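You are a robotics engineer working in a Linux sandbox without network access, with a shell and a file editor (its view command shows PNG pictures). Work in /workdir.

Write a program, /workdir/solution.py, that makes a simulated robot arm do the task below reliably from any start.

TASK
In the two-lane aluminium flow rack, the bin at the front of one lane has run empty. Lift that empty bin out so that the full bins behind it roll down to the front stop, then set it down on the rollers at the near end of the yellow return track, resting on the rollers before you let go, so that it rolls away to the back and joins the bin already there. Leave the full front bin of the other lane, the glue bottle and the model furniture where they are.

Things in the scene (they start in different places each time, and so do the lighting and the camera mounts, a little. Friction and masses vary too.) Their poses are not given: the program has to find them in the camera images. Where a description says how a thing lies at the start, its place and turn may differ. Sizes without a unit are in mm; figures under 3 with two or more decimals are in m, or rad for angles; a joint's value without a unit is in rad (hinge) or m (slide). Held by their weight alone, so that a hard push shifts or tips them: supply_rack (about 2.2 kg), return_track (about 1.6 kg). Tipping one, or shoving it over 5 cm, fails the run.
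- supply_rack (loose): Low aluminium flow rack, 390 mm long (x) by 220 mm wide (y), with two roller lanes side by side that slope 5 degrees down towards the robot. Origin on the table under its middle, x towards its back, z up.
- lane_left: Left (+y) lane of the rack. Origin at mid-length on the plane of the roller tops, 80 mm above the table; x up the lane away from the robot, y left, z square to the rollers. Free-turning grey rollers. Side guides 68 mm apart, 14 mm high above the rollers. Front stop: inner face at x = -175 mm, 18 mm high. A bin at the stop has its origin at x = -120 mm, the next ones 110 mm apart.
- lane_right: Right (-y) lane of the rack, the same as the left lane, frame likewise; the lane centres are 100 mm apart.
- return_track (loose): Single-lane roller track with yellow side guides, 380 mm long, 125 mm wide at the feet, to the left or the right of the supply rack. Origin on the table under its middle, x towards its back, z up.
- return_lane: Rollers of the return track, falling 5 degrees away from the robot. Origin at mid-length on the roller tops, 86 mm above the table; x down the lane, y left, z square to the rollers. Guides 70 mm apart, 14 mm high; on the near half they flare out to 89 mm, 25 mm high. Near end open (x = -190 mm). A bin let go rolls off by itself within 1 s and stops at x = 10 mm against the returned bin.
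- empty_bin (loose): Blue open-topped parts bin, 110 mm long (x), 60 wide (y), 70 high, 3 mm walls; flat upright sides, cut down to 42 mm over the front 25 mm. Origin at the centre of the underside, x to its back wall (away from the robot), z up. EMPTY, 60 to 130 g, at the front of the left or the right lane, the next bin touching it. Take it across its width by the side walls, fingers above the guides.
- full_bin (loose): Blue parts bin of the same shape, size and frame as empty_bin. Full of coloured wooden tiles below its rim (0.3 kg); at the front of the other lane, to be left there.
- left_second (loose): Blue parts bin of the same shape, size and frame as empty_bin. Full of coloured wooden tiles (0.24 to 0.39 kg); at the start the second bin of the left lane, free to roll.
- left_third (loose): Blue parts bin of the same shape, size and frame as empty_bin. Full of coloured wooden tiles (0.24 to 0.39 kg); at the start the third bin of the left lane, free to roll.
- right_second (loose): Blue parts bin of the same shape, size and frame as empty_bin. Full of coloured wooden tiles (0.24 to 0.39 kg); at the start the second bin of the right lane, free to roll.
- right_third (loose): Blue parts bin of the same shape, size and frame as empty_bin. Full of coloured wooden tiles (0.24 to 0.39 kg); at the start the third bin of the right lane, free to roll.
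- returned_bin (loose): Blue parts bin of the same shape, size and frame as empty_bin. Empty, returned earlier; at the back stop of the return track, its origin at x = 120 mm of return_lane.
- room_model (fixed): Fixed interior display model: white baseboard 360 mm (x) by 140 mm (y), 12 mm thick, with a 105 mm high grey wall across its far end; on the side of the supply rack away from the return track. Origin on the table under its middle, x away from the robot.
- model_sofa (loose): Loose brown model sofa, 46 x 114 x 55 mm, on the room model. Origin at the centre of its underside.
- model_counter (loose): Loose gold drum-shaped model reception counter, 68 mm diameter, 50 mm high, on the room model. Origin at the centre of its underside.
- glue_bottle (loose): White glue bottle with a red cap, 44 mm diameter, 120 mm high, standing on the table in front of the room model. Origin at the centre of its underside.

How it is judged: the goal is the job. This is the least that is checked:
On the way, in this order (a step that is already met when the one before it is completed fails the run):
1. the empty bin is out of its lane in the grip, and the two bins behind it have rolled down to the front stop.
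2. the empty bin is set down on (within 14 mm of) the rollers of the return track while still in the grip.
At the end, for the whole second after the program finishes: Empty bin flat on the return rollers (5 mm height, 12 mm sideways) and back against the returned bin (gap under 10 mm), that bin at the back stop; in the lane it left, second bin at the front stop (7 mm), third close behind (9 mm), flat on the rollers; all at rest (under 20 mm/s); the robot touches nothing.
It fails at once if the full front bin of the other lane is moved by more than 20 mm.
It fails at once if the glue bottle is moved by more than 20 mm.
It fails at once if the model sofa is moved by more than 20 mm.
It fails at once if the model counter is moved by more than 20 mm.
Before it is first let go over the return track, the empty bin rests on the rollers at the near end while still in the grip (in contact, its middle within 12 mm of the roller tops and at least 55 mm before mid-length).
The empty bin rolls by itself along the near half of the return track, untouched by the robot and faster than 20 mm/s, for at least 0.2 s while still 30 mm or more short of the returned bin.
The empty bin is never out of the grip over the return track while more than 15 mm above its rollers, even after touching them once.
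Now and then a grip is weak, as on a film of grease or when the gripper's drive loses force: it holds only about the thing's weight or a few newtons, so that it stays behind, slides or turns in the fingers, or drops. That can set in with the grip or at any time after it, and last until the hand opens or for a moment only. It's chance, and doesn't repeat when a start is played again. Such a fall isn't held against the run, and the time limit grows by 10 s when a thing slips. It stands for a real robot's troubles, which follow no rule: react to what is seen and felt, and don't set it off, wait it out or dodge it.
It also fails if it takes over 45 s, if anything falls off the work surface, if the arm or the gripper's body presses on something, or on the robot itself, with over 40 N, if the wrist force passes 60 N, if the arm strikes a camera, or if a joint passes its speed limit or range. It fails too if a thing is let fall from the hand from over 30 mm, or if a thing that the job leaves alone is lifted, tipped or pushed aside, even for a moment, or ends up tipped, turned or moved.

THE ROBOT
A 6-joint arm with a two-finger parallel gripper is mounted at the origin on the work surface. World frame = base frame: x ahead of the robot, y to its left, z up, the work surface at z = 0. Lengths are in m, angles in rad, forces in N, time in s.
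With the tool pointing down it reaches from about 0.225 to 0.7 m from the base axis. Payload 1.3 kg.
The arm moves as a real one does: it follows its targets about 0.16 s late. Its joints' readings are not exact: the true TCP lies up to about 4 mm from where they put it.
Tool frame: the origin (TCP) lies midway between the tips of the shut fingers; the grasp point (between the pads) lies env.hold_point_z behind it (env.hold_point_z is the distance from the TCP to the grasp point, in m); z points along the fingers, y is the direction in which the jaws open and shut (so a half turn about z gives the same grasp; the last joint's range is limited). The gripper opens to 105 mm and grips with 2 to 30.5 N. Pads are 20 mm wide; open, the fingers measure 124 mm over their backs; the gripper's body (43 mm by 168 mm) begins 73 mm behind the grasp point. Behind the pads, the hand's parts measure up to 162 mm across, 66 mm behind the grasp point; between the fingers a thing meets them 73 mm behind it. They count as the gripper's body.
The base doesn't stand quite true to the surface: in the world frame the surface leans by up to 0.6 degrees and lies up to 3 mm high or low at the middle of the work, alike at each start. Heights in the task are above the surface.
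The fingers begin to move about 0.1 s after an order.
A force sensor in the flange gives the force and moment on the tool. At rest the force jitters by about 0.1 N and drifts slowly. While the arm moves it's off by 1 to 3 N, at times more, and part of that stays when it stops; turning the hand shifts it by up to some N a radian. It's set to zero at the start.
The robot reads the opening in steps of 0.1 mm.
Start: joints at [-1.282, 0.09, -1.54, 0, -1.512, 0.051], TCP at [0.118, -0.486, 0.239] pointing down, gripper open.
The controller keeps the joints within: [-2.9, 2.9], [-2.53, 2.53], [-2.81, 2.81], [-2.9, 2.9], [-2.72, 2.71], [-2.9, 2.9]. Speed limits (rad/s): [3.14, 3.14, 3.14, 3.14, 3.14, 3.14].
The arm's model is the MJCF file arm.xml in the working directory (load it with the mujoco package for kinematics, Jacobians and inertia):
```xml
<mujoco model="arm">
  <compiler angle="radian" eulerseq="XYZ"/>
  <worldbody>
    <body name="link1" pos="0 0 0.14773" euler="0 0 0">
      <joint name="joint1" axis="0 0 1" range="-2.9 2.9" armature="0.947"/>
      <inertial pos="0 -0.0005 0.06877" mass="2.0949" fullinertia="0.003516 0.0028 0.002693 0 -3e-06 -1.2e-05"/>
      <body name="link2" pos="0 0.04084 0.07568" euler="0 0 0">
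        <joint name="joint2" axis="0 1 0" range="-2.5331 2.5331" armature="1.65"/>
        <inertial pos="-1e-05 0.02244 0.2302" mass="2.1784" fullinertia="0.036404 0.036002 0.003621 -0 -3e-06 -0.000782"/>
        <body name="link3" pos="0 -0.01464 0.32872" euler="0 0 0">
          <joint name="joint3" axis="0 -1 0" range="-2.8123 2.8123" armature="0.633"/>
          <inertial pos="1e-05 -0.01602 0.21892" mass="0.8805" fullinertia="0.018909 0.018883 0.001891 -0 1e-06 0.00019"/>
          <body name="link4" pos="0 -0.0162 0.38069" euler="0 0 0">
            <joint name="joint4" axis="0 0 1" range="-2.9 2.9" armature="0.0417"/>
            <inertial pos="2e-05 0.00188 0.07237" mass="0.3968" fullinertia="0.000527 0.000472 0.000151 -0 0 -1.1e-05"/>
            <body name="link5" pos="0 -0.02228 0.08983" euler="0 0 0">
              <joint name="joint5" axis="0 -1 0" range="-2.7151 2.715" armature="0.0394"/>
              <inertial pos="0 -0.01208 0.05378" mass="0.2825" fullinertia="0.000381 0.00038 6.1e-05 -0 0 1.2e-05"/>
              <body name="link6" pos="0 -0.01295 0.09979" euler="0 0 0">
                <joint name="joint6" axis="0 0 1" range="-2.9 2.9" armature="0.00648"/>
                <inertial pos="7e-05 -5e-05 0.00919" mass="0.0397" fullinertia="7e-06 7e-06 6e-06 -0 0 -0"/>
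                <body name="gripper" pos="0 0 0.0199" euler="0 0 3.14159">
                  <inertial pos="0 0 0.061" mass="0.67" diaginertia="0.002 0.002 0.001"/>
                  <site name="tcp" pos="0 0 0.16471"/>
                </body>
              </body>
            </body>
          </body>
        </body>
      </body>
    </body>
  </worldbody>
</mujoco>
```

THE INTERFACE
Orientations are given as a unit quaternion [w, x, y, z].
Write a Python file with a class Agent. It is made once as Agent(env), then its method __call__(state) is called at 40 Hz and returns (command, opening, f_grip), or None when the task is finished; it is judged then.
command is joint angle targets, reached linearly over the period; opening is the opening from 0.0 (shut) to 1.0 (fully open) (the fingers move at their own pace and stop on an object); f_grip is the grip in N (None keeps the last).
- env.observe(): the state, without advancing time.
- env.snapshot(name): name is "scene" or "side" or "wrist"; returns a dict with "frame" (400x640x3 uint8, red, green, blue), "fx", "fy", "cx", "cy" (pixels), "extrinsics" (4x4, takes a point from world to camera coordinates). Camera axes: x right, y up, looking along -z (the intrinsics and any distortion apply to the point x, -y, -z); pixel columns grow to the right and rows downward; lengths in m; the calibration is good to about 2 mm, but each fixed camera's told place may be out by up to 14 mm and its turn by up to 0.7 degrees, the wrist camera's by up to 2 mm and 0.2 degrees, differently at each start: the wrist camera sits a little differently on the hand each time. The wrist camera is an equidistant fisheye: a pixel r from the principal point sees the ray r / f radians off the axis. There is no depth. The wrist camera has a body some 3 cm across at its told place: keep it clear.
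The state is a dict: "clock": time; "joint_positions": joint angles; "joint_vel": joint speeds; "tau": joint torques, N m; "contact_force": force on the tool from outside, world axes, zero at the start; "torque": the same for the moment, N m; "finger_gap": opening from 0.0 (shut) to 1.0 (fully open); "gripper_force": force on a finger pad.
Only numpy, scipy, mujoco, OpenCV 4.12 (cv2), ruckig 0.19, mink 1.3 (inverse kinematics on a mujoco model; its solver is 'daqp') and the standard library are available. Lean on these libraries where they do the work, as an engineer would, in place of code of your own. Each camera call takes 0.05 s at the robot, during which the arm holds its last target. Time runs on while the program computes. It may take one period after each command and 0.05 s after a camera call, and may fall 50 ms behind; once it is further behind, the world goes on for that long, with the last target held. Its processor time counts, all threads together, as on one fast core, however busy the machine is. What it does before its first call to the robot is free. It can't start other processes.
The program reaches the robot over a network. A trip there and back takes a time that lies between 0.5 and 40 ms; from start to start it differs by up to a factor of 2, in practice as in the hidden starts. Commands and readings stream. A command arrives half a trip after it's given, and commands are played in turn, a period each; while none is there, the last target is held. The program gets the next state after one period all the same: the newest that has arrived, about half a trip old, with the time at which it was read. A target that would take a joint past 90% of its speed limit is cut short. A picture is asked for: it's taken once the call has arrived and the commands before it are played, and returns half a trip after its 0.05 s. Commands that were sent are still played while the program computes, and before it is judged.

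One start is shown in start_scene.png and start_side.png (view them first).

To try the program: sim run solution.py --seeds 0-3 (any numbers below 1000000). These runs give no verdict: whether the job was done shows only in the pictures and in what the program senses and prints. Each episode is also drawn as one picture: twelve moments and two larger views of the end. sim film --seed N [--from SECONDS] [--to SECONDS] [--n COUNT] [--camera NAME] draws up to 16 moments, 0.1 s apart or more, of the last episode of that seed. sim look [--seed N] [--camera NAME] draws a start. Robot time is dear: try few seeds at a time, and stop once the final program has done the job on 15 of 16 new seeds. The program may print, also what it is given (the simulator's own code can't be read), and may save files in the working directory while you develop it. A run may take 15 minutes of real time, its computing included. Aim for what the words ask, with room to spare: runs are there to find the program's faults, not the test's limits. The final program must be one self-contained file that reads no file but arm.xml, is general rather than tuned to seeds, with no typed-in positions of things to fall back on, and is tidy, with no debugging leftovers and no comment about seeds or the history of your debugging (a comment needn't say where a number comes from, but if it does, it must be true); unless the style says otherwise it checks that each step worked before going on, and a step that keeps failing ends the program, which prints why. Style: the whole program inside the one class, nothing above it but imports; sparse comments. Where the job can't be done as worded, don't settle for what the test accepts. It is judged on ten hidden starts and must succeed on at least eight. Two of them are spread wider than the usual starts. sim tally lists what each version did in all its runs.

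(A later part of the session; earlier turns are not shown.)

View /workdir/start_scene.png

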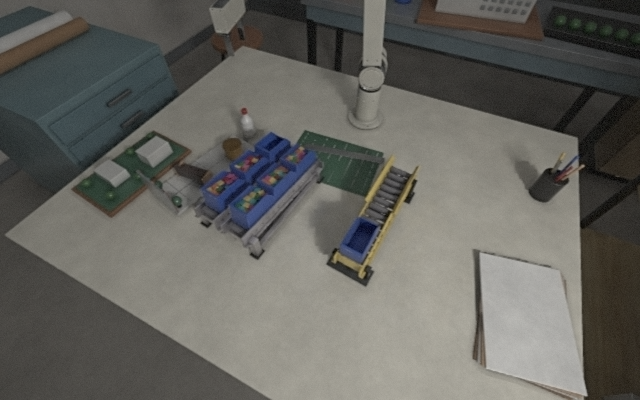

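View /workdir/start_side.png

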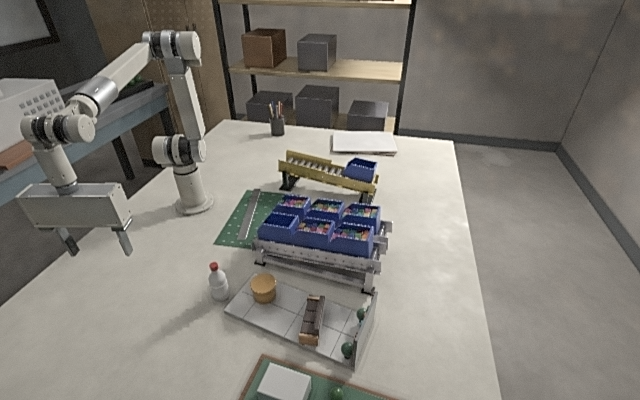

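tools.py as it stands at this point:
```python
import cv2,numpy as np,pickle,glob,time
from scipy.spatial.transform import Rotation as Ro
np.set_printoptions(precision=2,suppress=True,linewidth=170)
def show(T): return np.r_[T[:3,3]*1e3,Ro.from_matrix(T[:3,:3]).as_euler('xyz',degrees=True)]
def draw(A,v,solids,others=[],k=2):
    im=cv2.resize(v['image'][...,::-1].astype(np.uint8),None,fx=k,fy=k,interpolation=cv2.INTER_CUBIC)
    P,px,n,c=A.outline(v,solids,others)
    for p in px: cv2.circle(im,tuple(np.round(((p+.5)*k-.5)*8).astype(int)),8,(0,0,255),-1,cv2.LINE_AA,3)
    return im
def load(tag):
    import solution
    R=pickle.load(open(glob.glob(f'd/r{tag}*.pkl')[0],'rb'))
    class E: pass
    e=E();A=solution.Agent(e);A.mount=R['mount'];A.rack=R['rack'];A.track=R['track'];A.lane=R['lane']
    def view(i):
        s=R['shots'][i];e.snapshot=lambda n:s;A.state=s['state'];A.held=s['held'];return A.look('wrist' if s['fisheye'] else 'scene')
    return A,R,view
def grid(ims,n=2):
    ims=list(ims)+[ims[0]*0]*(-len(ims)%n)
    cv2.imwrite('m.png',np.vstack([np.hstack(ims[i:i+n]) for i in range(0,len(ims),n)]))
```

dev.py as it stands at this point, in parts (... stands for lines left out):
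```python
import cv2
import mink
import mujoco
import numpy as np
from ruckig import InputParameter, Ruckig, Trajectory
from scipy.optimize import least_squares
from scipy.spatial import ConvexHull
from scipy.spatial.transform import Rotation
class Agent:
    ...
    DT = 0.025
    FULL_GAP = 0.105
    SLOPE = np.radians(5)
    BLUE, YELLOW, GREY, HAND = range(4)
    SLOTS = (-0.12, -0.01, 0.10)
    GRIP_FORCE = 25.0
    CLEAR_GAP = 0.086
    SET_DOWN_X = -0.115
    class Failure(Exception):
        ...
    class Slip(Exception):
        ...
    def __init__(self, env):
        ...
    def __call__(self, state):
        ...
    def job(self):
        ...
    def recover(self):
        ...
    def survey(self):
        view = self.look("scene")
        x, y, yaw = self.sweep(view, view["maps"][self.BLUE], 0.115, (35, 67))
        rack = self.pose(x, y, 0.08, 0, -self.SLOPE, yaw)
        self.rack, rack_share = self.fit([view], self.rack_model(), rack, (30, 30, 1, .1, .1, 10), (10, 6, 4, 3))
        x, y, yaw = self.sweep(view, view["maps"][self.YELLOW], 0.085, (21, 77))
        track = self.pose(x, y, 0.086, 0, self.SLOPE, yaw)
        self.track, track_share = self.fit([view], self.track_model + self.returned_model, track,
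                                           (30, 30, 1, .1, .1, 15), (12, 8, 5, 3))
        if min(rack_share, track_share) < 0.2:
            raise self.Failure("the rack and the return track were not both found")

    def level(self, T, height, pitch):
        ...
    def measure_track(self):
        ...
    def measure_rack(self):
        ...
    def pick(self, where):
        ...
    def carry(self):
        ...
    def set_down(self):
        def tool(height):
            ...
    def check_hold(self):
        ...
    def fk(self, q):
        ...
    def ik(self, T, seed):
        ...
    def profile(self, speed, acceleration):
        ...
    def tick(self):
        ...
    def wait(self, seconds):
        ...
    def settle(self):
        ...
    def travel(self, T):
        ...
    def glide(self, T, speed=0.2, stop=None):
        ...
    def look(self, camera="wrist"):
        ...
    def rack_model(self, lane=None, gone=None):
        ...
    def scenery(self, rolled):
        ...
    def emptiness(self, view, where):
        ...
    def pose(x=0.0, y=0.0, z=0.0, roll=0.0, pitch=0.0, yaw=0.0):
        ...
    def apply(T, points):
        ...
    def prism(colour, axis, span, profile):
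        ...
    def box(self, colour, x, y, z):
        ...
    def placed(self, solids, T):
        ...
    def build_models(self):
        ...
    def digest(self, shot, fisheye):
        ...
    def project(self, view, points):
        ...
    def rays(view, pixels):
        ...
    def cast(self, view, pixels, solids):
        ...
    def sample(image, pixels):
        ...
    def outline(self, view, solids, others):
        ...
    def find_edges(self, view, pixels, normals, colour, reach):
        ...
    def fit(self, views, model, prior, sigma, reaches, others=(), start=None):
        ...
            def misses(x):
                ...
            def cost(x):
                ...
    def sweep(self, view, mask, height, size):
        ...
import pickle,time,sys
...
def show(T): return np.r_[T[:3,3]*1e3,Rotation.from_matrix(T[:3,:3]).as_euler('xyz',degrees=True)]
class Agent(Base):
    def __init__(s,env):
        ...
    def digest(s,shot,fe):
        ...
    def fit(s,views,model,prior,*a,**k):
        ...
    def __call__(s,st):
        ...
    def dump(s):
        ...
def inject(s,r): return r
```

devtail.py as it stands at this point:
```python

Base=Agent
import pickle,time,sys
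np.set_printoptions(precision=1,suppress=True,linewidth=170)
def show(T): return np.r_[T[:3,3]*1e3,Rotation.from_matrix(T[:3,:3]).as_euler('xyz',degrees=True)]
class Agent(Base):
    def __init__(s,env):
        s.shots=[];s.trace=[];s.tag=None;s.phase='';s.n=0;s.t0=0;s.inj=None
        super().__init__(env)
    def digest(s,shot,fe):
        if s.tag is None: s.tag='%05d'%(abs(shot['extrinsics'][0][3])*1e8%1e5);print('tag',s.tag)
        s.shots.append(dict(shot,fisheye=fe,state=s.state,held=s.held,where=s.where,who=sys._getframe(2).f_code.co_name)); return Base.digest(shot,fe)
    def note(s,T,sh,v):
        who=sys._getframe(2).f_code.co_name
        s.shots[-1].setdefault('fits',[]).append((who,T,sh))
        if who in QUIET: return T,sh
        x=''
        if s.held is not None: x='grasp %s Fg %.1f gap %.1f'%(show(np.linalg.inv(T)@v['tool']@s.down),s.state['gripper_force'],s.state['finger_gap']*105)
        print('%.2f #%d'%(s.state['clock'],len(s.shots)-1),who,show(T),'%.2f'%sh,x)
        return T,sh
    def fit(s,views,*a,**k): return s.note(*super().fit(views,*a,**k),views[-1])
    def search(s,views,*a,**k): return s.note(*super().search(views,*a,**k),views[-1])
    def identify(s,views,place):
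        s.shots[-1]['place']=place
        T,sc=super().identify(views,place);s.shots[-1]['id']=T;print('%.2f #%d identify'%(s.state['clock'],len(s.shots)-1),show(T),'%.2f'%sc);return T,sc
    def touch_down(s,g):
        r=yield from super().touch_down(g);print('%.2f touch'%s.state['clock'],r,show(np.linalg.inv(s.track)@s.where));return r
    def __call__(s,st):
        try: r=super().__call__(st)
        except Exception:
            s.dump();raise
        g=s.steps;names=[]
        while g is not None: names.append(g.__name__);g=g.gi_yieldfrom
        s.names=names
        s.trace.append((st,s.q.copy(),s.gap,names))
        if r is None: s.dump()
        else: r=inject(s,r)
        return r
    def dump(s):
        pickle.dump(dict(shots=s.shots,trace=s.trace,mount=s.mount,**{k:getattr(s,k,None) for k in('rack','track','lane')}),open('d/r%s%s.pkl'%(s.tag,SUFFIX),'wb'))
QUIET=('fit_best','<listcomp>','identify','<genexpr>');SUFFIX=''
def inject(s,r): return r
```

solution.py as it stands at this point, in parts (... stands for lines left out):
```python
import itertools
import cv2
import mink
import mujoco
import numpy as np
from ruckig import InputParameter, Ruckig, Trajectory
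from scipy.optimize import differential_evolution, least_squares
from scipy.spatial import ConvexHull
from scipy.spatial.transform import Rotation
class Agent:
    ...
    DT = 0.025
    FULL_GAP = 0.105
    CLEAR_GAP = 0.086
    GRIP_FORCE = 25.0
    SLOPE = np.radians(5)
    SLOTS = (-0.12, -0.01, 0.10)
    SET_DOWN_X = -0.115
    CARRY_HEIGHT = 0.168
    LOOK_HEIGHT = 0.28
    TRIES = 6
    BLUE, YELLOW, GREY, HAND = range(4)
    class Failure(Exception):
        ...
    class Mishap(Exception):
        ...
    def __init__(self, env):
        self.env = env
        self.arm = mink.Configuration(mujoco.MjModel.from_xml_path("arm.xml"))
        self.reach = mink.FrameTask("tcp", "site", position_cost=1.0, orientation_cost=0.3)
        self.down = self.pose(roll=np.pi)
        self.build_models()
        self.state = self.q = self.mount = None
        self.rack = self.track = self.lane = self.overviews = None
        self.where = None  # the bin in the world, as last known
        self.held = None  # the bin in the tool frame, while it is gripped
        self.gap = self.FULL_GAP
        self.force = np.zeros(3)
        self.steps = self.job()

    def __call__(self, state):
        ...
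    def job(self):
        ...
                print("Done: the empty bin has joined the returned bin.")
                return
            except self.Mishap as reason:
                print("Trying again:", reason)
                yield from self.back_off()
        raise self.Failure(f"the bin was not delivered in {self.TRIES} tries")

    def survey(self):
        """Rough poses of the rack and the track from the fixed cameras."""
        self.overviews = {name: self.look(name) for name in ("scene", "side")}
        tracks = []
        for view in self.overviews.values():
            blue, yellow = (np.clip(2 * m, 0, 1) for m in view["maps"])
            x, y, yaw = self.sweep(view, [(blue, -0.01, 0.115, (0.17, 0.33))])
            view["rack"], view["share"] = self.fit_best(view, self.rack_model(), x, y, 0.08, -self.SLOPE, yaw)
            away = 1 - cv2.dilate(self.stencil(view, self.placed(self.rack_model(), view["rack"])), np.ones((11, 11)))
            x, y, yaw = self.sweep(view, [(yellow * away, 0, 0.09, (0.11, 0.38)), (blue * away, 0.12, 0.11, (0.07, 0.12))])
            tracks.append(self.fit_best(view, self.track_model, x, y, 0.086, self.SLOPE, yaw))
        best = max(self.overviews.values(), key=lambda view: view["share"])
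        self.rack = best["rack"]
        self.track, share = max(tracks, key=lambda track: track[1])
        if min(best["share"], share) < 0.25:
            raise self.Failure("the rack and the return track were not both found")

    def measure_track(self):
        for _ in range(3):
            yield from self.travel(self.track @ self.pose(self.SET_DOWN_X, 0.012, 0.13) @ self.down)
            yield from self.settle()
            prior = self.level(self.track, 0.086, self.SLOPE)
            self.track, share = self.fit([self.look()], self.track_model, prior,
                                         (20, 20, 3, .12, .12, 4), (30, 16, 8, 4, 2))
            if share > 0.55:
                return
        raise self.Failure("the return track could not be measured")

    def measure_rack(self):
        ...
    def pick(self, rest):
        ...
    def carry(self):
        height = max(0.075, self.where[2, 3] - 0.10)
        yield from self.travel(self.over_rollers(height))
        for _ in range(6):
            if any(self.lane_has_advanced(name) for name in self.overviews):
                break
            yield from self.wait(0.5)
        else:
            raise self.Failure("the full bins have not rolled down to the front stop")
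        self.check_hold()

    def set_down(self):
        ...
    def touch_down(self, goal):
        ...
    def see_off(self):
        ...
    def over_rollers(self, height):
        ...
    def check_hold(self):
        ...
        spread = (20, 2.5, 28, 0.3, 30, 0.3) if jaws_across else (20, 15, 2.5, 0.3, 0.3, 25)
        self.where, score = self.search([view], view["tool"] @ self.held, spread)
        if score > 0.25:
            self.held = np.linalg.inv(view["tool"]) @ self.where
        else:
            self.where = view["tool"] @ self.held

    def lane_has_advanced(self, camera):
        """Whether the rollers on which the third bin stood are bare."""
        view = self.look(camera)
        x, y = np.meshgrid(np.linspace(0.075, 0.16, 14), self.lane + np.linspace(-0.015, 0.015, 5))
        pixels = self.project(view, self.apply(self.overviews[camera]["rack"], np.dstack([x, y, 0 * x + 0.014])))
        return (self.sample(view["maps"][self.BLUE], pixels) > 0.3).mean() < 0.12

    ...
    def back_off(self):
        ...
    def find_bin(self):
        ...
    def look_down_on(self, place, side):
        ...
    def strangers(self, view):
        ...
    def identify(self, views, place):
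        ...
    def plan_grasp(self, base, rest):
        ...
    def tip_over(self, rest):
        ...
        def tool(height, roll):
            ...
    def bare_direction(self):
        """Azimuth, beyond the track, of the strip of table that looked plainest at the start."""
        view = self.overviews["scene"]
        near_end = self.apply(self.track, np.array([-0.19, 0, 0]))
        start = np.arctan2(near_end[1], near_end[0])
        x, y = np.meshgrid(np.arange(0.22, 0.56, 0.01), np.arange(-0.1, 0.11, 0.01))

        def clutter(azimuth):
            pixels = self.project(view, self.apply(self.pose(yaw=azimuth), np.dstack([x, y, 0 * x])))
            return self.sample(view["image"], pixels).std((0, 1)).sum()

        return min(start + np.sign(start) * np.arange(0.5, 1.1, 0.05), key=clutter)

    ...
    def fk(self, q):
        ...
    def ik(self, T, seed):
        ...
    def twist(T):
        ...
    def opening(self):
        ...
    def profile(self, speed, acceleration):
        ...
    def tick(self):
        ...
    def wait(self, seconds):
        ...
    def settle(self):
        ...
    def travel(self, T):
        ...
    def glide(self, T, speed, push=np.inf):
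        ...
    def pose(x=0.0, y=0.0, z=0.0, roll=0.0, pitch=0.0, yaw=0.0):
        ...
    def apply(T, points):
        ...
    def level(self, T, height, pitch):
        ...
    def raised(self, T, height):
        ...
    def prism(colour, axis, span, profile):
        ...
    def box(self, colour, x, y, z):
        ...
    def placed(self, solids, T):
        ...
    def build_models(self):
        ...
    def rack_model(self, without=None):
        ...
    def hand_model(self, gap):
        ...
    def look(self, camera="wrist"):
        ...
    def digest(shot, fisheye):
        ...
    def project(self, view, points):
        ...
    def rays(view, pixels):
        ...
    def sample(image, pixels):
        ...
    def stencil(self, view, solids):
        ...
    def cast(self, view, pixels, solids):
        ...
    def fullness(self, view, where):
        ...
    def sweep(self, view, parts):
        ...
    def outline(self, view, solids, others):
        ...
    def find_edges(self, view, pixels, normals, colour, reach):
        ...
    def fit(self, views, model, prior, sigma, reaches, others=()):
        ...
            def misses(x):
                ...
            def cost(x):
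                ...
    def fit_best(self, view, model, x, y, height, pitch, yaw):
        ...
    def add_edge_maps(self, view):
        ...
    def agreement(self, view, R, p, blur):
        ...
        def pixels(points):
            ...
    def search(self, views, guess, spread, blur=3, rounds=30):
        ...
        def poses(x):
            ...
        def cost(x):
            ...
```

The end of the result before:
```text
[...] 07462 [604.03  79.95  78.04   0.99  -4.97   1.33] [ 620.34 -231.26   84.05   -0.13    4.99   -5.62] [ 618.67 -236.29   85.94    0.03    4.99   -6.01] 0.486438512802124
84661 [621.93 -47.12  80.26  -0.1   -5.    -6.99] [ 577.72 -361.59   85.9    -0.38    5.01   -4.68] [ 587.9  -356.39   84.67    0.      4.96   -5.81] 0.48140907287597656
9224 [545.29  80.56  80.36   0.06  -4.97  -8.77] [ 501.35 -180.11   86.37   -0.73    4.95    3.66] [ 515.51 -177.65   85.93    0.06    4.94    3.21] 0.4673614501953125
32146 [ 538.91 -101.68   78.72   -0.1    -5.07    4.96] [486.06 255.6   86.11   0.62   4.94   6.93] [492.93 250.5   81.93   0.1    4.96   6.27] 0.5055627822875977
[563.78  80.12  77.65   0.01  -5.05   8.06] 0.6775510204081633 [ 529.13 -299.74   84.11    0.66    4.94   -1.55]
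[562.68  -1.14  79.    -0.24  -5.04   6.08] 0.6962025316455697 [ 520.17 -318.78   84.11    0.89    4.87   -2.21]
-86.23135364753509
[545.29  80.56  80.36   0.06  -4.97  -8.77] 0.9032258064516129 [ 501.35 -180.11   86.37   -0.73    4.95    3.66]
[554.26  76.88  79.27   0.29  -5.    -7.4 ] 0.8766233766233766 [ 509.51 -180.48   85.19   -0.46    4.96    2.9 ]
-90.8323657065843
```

```bash
cd /workdir; python - <<'E'
s=open('solution.py').read()
a=s.index("    def survey(");b=s.index("    def measure_track(")
s=s[:a]+'''    def survey(self):
        """Rough poses of the rack and the track from the fixed cameras."""
        self.overview = view = self.look("scene")
        x, y, yaw = self.sweep(view, [(view["maps"][self.BLUE], -0.01, 0.115, (0.17, 0.33))])
        self.rack, share = self.fit_best(view, self.rack_model(), x, y, 0.08, -self.SLOPE, yaw)
        view["rack"] = self.rack
        if share < 0.25:
            raise self.Failure("the rack was not found")
        for view in (view, self.look("side")):
            away = 1 - cv2.dilate(self.stencil(view, self.placed(self.rack_model(), self.rack)), np.ones((11, 11)))
            blue, yellow = (away * np.clip(2 * m, 0, 1) for m in view["maps"])
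            x, y, yaw = self.sweep(view, [(yellow, 0, 0.09, (0.11, 0.38)), (blue, 0.12, 0.11, (0.07, 0.12))])
            self.track, share = self.fit_best(view, self.track_model, x, y, 0.086, self.SLOPE, yaw)
            if share > 0.3:
                return
        raise self.Failure("the return track was not found")

'''+s[b:]
s=s.replace("self.overviews = None","self.overview = None").replace('self.overviews["scene"]','self.overview').replace('self.overviews[camera]','self.overview')
s=s.replace("any(self.lane_has_advanced(name) for name in self.overviews)","self.lane_has_advanced()").replace("def lane_has_advanced(self, camera)","def lane_has_advanced(self)").replace('''        view = self.look(camera)
        x, y = np.meshgrid(np.linspace(0.075''','''        view = self.look("scene")
        x, y = np.meshgrid(np.linspace(0.075''')
open('solution.py','w').write(s)
E
sed -i "s/QUIET=('fit_best','<listcomp>',/QUIET=(/" devtail.py
cat solution.py devtail.py > dev.py; sim run dev.py --seeds 6,3
```

```text
seed 6: ran (16.69 s, 0.28 s of it while the program computed)
  peaks (forces smoothed over 0.04 s; joint_speed as a share of its limit): {'wrist_N': 7.23, 'joint_speed': 0.41}
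  printed:
    tag 66415
    0.00 #0 fit_best [609.6  -3.6  79.   -0.6  -5.   -1.9] 0.87 
    0.00 #0 fit_best [610.   -2.9  79.3   0.1  -5.1  -1.9] 0.87 
    0.00 #0 fit_best [609.5  -2.6  79.1   0.8  -5.   -1.7] 0.86 
    0.00 #1 fit_best [602.7 333.8  85.7   0.8   4.9  -2.4] 0.69 
    0.00 #1 fit_best [602.1 333.7  85.6   0.1   5.   -2.5] 0.68 
    0.00 #1 fit_best [602.6 333.5  85.6  -0.6   5.   -2.5] 0.68 
    2.92 #2 measure_track [601.3 333.6  86.    0.    5.   -3. ] 0.86 
    4.51 #3 measure_rack [603.4  -4.7  82.6   0.2  -5.1  -2.8] 0.74 
    5.53 #4 measure_rack [486.3  50.7  72.1   0.2  -5.2  -2.7] 0.84 
    7.39 #5 check_hold [486.3  50.9  70.6   0.3  -5.2  -2.6] 0.72 grasp [ 4.3  0.1 39.6 -0.1  0.  -0. ] Fg 25.0 gap 59.8
    8.05 #6 check_hold [485.9  50.1  81.5   0.2  -5.4  -2.5] 0.70 grasp [ 3.9  0.2 39.4 -0.1  0.6 -0.1] Fg 25.0 gap 59.8
    9.01 #7 check_hold [478.9  50.  172.1   0.4  -5.3  -2.6] 0.65 grasp [ 4.5  0.2 39.7 -0.2  0.1 -0.1] Fg 25.0 gap 59.8
    10.25 #9 check_hold [494.3 336.9 173.3   0.1   4.7  -2.9] 0.73 grasp [ 4.4  0.2 39.3 -0.1  0.1 -0. ] Fg 25.0 gap 59.8
    11.30 #10 check_hold [487.7 339.9 104.6   0.    4.9  -3. ] 0.76 grasp [ 4.4  0.  39.1 -0.   0.2 -0. ] Fg 25.0 gap 59.8
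    12.46 #11 check_hold [488.3 341.1  96.3   0.3   4.9  -3. ] 0.75 grasp [ 4.6  0.  39.1 -0.1 -0.1  0.1] Fg 25.0 gap 59.8
    12.46 touch True [-113.8    1.6    0.5    0.2   -0.1   -0. ]
    15.32 #12 see_off [613.8 334.4  85.3   1.5   2.3  -2.9] 1.00 
    Done: the empty bin has joined the returned bin.
seed 3: ran (15.67 s, 0.37 s of it while the program computed)
  peaks (forces smoothed over 0.04 s; joint_speed as a share of its limit): {'wrist_N': 7.56, 'joint_speed': 0.41}
  printed:
    tag 07462
    0.00 #0 fit_best [604.3  79.2  78.   -0.5  -5.    1.4] 0.62 
    0.00 #0 fit_best [604.1  79.7  78.    0.3  -5.1   1.3] 0.62 
    0.00 #0 fit_best [604.   79.9  78.    1.   -5.    1.3] 0.65 
    0.00 #1 fit_best [ 620.4 -231.2   83.9    0.6    5.    -5.6] 0.87 
    0.00 #1 fit_best [ 620.3 -231.3   84.    -0.1    5.    -5.6] 0.88 
    0.00 #1 fit_best [ 620.4 -231.2   84.1   -0.9    4.9   -5.7] 0.87 
    2.13 #2 measure_track [ 619.2 -236.4   87.5    0.     4.9   -6.2] 0.91 
    3.62 #3 measure_rack [600.7  76.3  81.7   0.2  -5.1   0.7] 0.55 
    4.59 #4 measure_rack [482.   24.8  70.    0.4  -5.1   0.4] 0.60 
    6.47 #5 check_hold [483.2  25.7  70.6   0.4  -5.3   0.6] 0.69 grasp [ 3.1 -0.7 37.7 -0.   0.2 -0.2] Fg 25.0 gap 59.8
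    7.14 #6 check_hold [483.   25.2  81.7   0.1  -5.8   0.6] 0.66 grasp [ 2.8 -0.7 37.5  0.3  1.1 -0.2] Fg 25.0 gap 59.8
    8.11 #7 check_hold [476.3  24.6 172.9   0.2  -5.6   0.6] 0.59 grasp [ 2.9 -0.7 37.5  0.2  0.4 -0.2] Fg 25.0 gap 59.8
    9.27 #9 check_hold [ 511.9 -221.8  173.3   -0.     4.9   -6.1] 0.58 grasp [ 3.3 -0.5 38.2  0.2  0.2 -0.3] Fg 25.0 gap 59.8
    10.32 #10 check_hold [ 505.7 -224.1  106.1    0.     5.5   -6.1] 0.54 grasp [ 3.5 -0.5 38.1  0.1 -0.3 -0.2] Fg 25.0 gap 59.8
    11.46 #11 check_hold [ 505.4 -224.6   96.9   -0.     5.9   -6.1] 0.60 grasp [ 4.4 -0.5 38.8  0.1 -1.4 -0.3] Fg 24.9 gap 59.8
    11.46 touch True [-114.8   -0.5   -0.5   -0.     0.9    0. ]
    14.24 #12 see_off [ 631.5 -234.    86.3    2.1    2.4   -5.7] 1.04 
    Done: the empty bin has joined the returned bin.
seed 3 drawn, picture: /workdir/pics/film_17_3.png
seed 6 drawn, picture: /workdir/pics/film_17_6.png
2 run
```

```bash
cd /workdir; i=10; for k in lift top edge gap flare flare gap; do (cat solution.py devtail.py inj.py; echo "KINDS=['$k']") > dev.py; sim run dev.py --seeds $i | grep -vE "printed|drawn|1 run"; i=$((i+1)); done
```

```text
seed 10: ran (13.62 s, 0.23 s of it while the program computed)
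  peaks (forces smoothed over 0.04 s; joint_speed as a share of its limit): {'wrist_N': 5.57, 'joint_speed': 0.46}
    tag 59521
    0.00 #0 fit_best [604.7  68.7  78.8  -0.5  -5.   -6.4] 0.90 
    0.00 #0 fit_best [604.9  69.3  78.7   0.2  -5.1  -6.5] 0.90 
    0.00 #0 fit_best [605.   69.9  78.6   0.9  -5.   -6.5] 0.90 
    0.00 #1 fit_best [ 523.2 -181.3   85.5    0.5    4.9    5.1] 0.87 
    0.00 #1 fit_best [ 523.1 -181.5   85.5   -0.2    5.     5. ] 0.87 
    0.00 #1 fit_best [ 523.1 -181.6   85.5   -1.     4.9    5.1] 0.87 
    INJECT lift 7.37
    Trying again: the bin has slipped out of the fingers
    Stopped: views taken
seed 11: ran (15.85 s, 0.23 s of it while the program computed)
  peaks (forces smoothed over 0.04 s; joint_speed as a share of its limit): {'wrist_N': 4.91, 'joint_speed': 0.41}
    tag 80675
    0.00 #0 fit_best [566.9 -50.7  80.1  -0.8  -5.   -7.6] 0.93 
    0.00 #0 fit_best [566.7 -50.6  79.9  -0.   -5.   -7.7] 0.95 
    0.00 #0 fit_best [566.4 -50.6  79.7   0.7  -5.   -7.9] 0.95 
    0.00 #1 fit_best [530.9 287.9  85.7   0.6   5.   -5.4] 0.73 
    0.00 #1 fit_best [531.2 287.9  86.   -0.1   5.   -5.4] 0.74 
    0.00 #1 fit_best [531.4 287.8  86.2  -0.8   4.9  -5.3] 0.71 
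    INJECT top 8.62
    Trying again: the bin has slipped out of the fingers
    Stopped: the bin is lost from sight
seed 12: ran (15.08 s, 0.29 s of it while the program computed)
  peaks (forces smoothed over 0.04 s; joint_speed as a share of its limit): {'wrist_N': 5.57, 'joint_speed': 0.41}
    tag 62451
    0.00 #0 fit_best [556.3 147.6  78.1  -0.6  -5.   -5.6] 0.75 
    0.00 #0 fit_best [556.2 148.   78.1   0.2  -5.1  -5.6] 0.75 
    0.00 #0 fit_best [556.1 148.6  78.2   0.9  -5.   -5.7] 0.76 
    0.00 #1 fit_best [ 566.  -182.4   85.     0.5    5.    -6.7] 0.89 
    0.00 #1 fit_best [ 565.9 -182.6   85.    -0.2    5.    -6.8] 0.89 
    0.00 #1 fit_best [ 565.7 -183.    84.9   -1.     4.9   -6.7] 0.90 
    INJECT edge 8.78
    Trying again: the bin has slipped out of the fingers
    Stopped: views taken
seed 13: ran (15.37 s, 0.28 s of it while the program computed)
  peaks (forces smoothed over 0.04 s; joint_speed as a share of its limit): {'wrist_N': 5.23, 'joint_speed': 0.41}
    tag 24695
    0.00 #0 fit_best [624.9  14.8  78.6  -0.7  -5.   -4.4] 0.90 
    0.00 #0 fit_best [625.1  15.6  78.7  -0.   -5.1  -4.4] 0.89 
    0.00 #0 fit_best [625.1  16.1  78.8   0.7  -5.   -4.3] 0.89 
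    0.00 #1 fit_best [ 587.4 -301.3   84.9    0.4    5.    -8.7] 0.95 
    0.00 #1 fit_best [ 587.4 -301.6   84.9   -0.4    5.    -8.7] 0.96 
    0.00 #1 fit_best [ 587.4 -301.8   85.    -1.1    4.8   -8.7] 0.95 
    INJECT gap 8.59
    Trying again: the bin has slipped out of the fingers
    Stopped: views taken
seed 14: ran (17.0 s, 0.29 s of it while the program computed)
  peaks (forces smoothed over 0.04 s; joint_speed as a share of its limit): {'wrist_N': 2.11, 'joint_speed': 0.45}
    tag 24050
    0.00 #0 fit_best [575.7  67.7  78.   -0.6  -5.    6.6] 0.73 
    0.00 #0 fit_best [575.8  68.6  78.3   0.2  -5.1   6.5] 0.70 
    0.00 #0 fit_best [575.3  68.8  78.3   0.9  -5.    6.5] 0.73 
    0.00 #1 fit_best [518.  396.   84.9   0.8   4.9   3.9] 0.61 
    0.00 #1 fit_best [515.6 396.   85.1   0.1   5.    4.1] 0.61 
    0.00 #1 fit_best [513.8 396.   85.2  -0.7   4.9   4.2] 0.55 
    INJECT flare 10.08
    Trying again: the bin has slipped out of the fingers
    Stopped: views taken
seed 15: ran (16.23 s, 0.23 s of it while the program computed)
  peaks (forces smoothed over 0.04 s; joint_speed as a share of its limit): {'wrist_N': 5.35, 'joint_speed': 0.41}
    tag 42585
    0.00 #0 fit_best [563.2 -19.9  78.   -0.8  -5.   -7.7] 0.88 
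    0.00 #0 fit_best [563.1 -19.6  78.   -0.   -5.1  -7.7] 0.85 
    0.00 #0 fit_best [562.9 -19.2  78.    0.7  -5.   -7.8] 0.85 
    0.00 #1 fit_best [515.5 233.9  85.8   0.9   4.9  -2.8] 0.75 
    0.00 #1 fit_best [515.6 233.8  86.    0.1   5.   -2.8] 0.74 
    0.00 #1 fit_best [515.8 233.8  86.2  -0.6   4.9  -2.7] 0.73 
    INJECT flare 9.27
    Trying again: the bin has slipped out of the fingers
    Stopped: views taken
seed 16: ran (15.28 s, 0.27 s of it while the program computed)
  peaks (forces smoothed over 0.04 s; joint_speed as a share of its limit): {'wrist_N': 5.57, 'joint_speed': 0.48}
    tag 50678
    0.00 #0 fit_best [563.5   1.1  77.7  -0.9  -5.   -2.2] 0.68 
    0.00 #0 fit_best [563.5   1.5  77.7  -0.2  -5.1  -2.1] 0.72 
    0.00 #0 fit_best [563.5   1.8  77.8   0.6  -5.   -2.2] 0.75 
    0.00 #1 fit_best [ 487.8 -276.5   84.8    0.5    5.     5.1] 0.80 
    0.00 #1 fit_best [ 487.4 -276.6   84.8   -0.3    5.     5. ] 0.80 
    0.00 #1 fit_best [ 487.9 -277.    84.7   -1.     4.9    5. ] 0.81 
    INJECT gap 8.43
    Trying again: the bin has slipped out of the fingers
    Stopped: views taken
```

```bash
cd /workdir; cat > t10.py <<'E'
from tools import *
ims=[]
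for t in '59521 80675 62451 24695 24050 42585 50678'.split():
    A,R,view=load(t+'i');n=len(R['shots'])
    for i in range(n-3,n):
        v=view(i);im=v['image'][...,::-1].clip(0,255).astype(np.uint8).copy();s=A.strangers(v)
        if len(s):
            for p in A.project(v,v['origin']+s): cv2.circle(im,tuple(p.round().astype(int)),1,(0,0,255),-1)
        ims.append(im[:330,20:620])
grid(ims,3)
E
python t10.py
```

View /workdir/m.png

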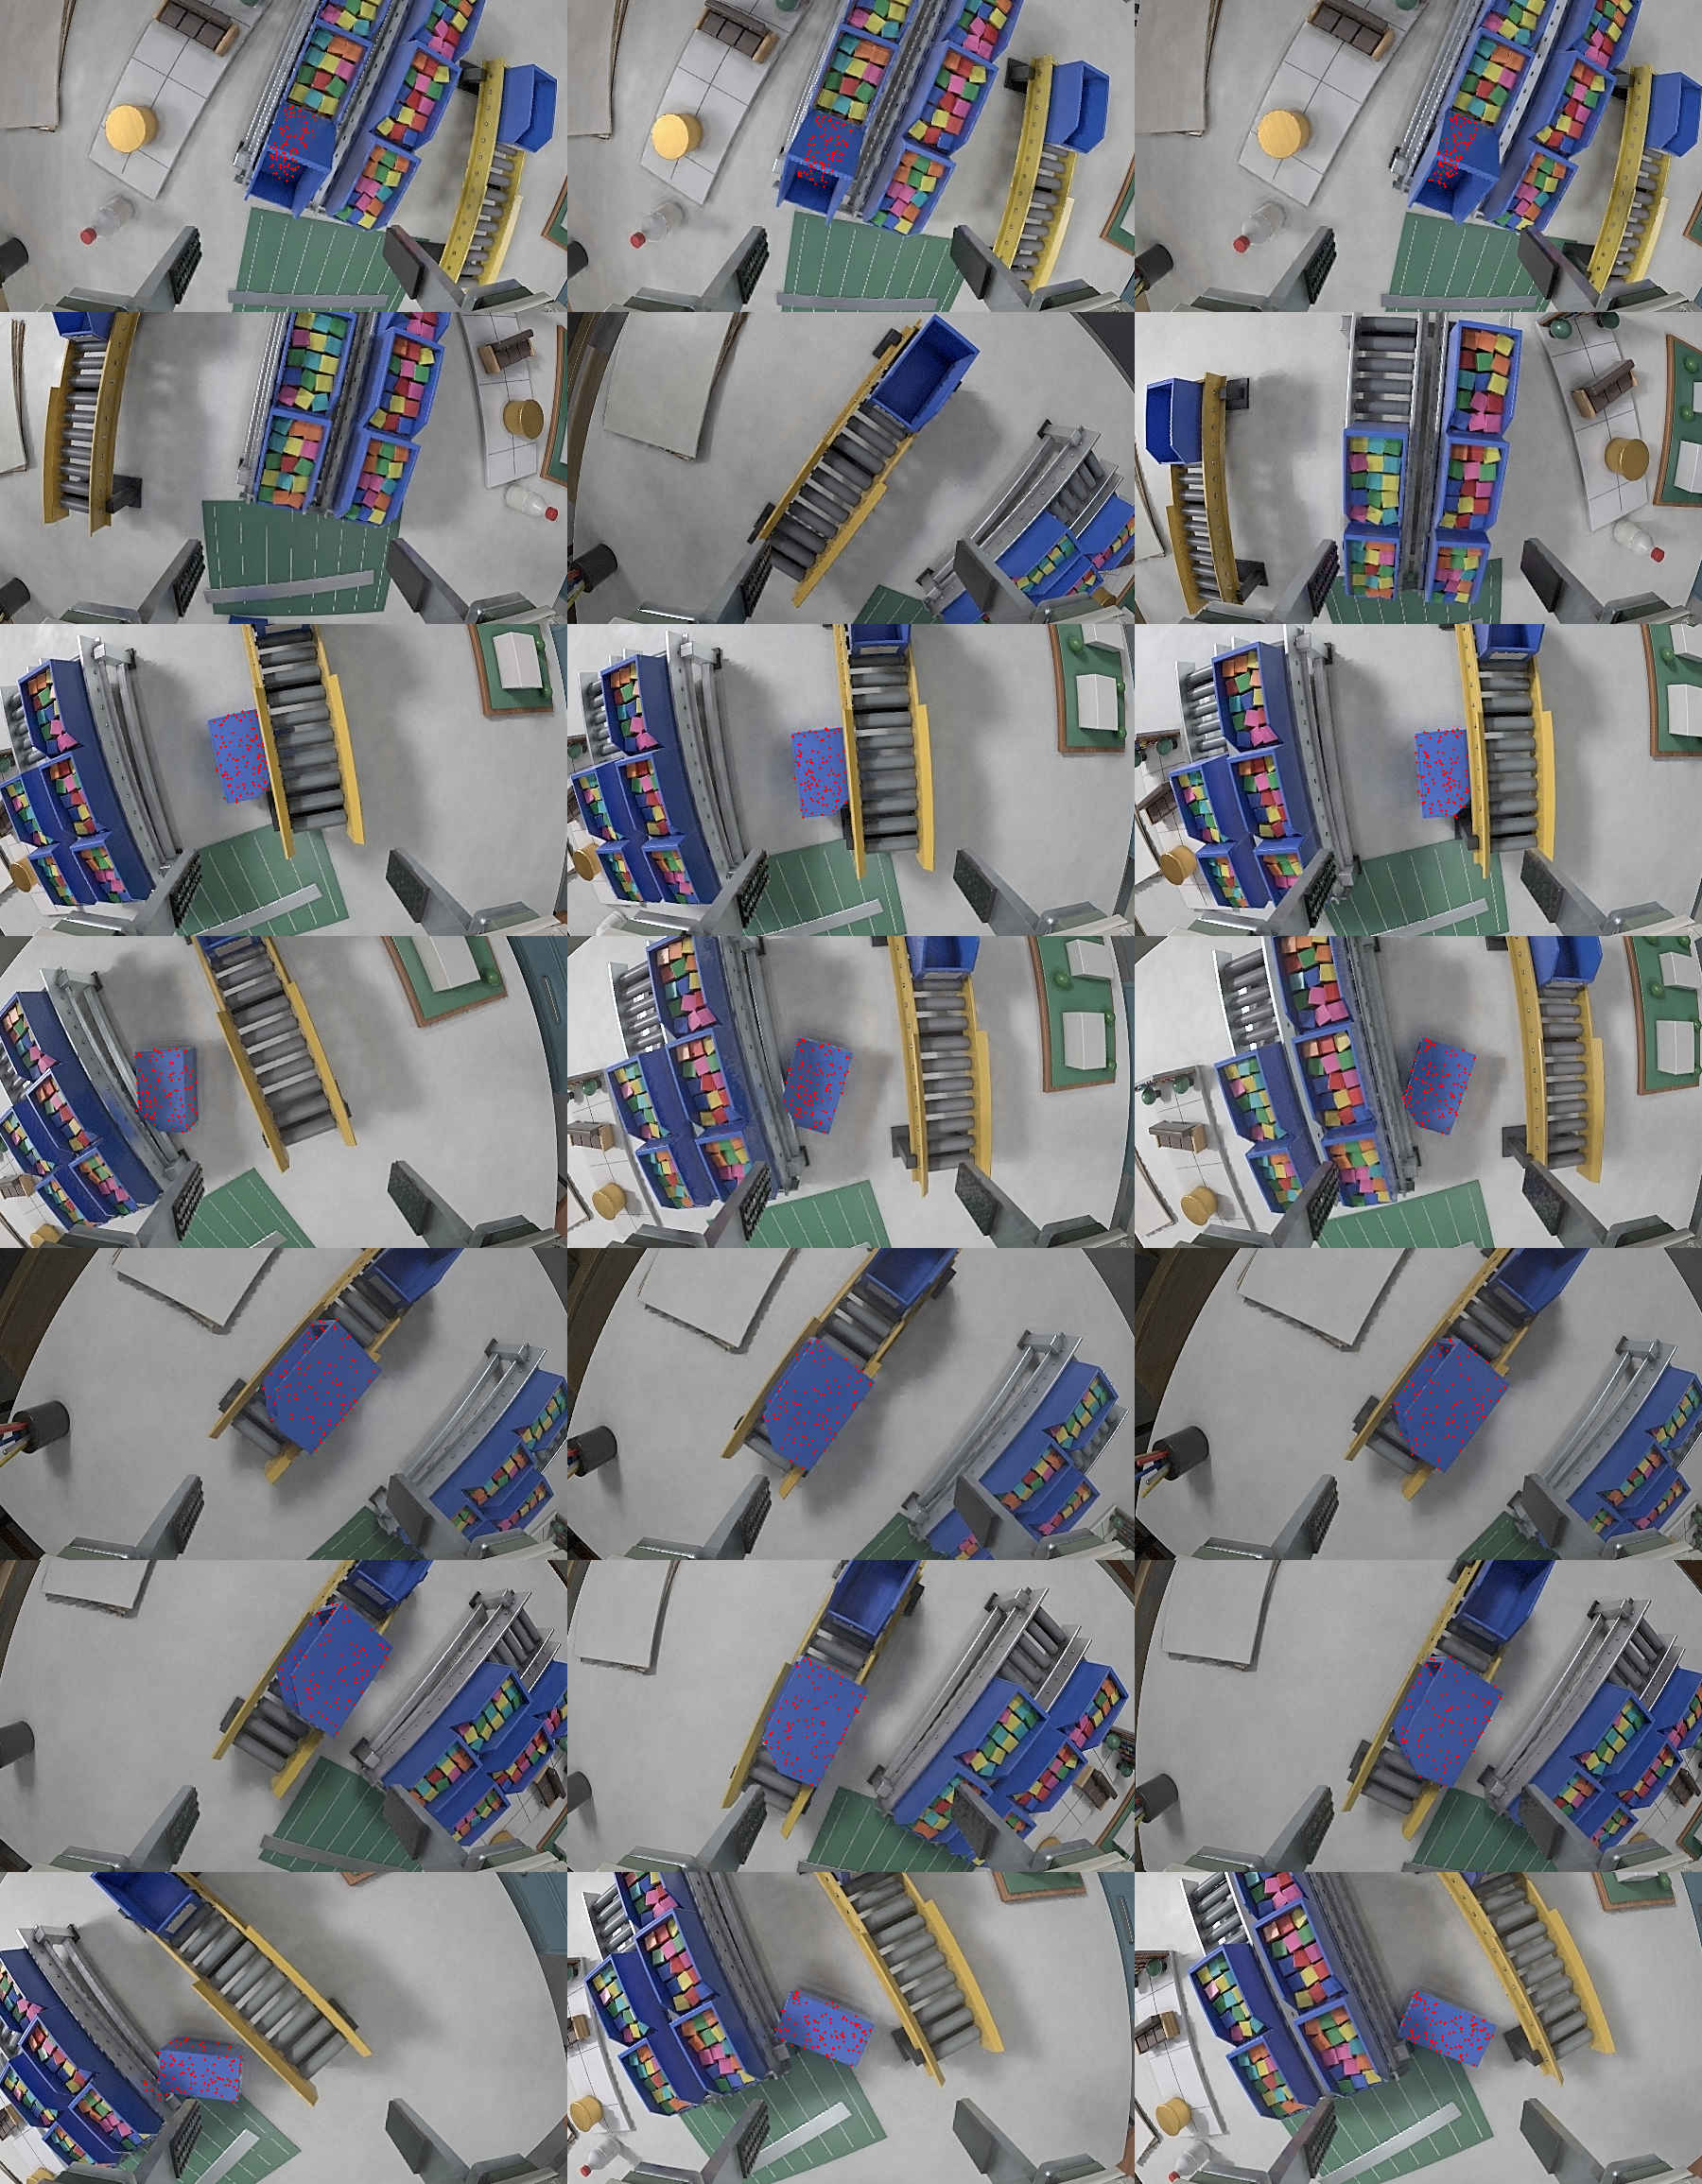

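```bash
cd /workdir; sim film --seed 11 --from 8.5 --to 10.0 --n 12 --camera side; sim film --seed 10 --from 7.2 --to 9.4 --n 12 --camera side
```

```text
picture: /workdir/pics/part_0_11.png
picture: /workdir/pics/part_1_10.png
```

View /workdir/pics/part_0_11.png

View /workdir/pics/part_1_10.png

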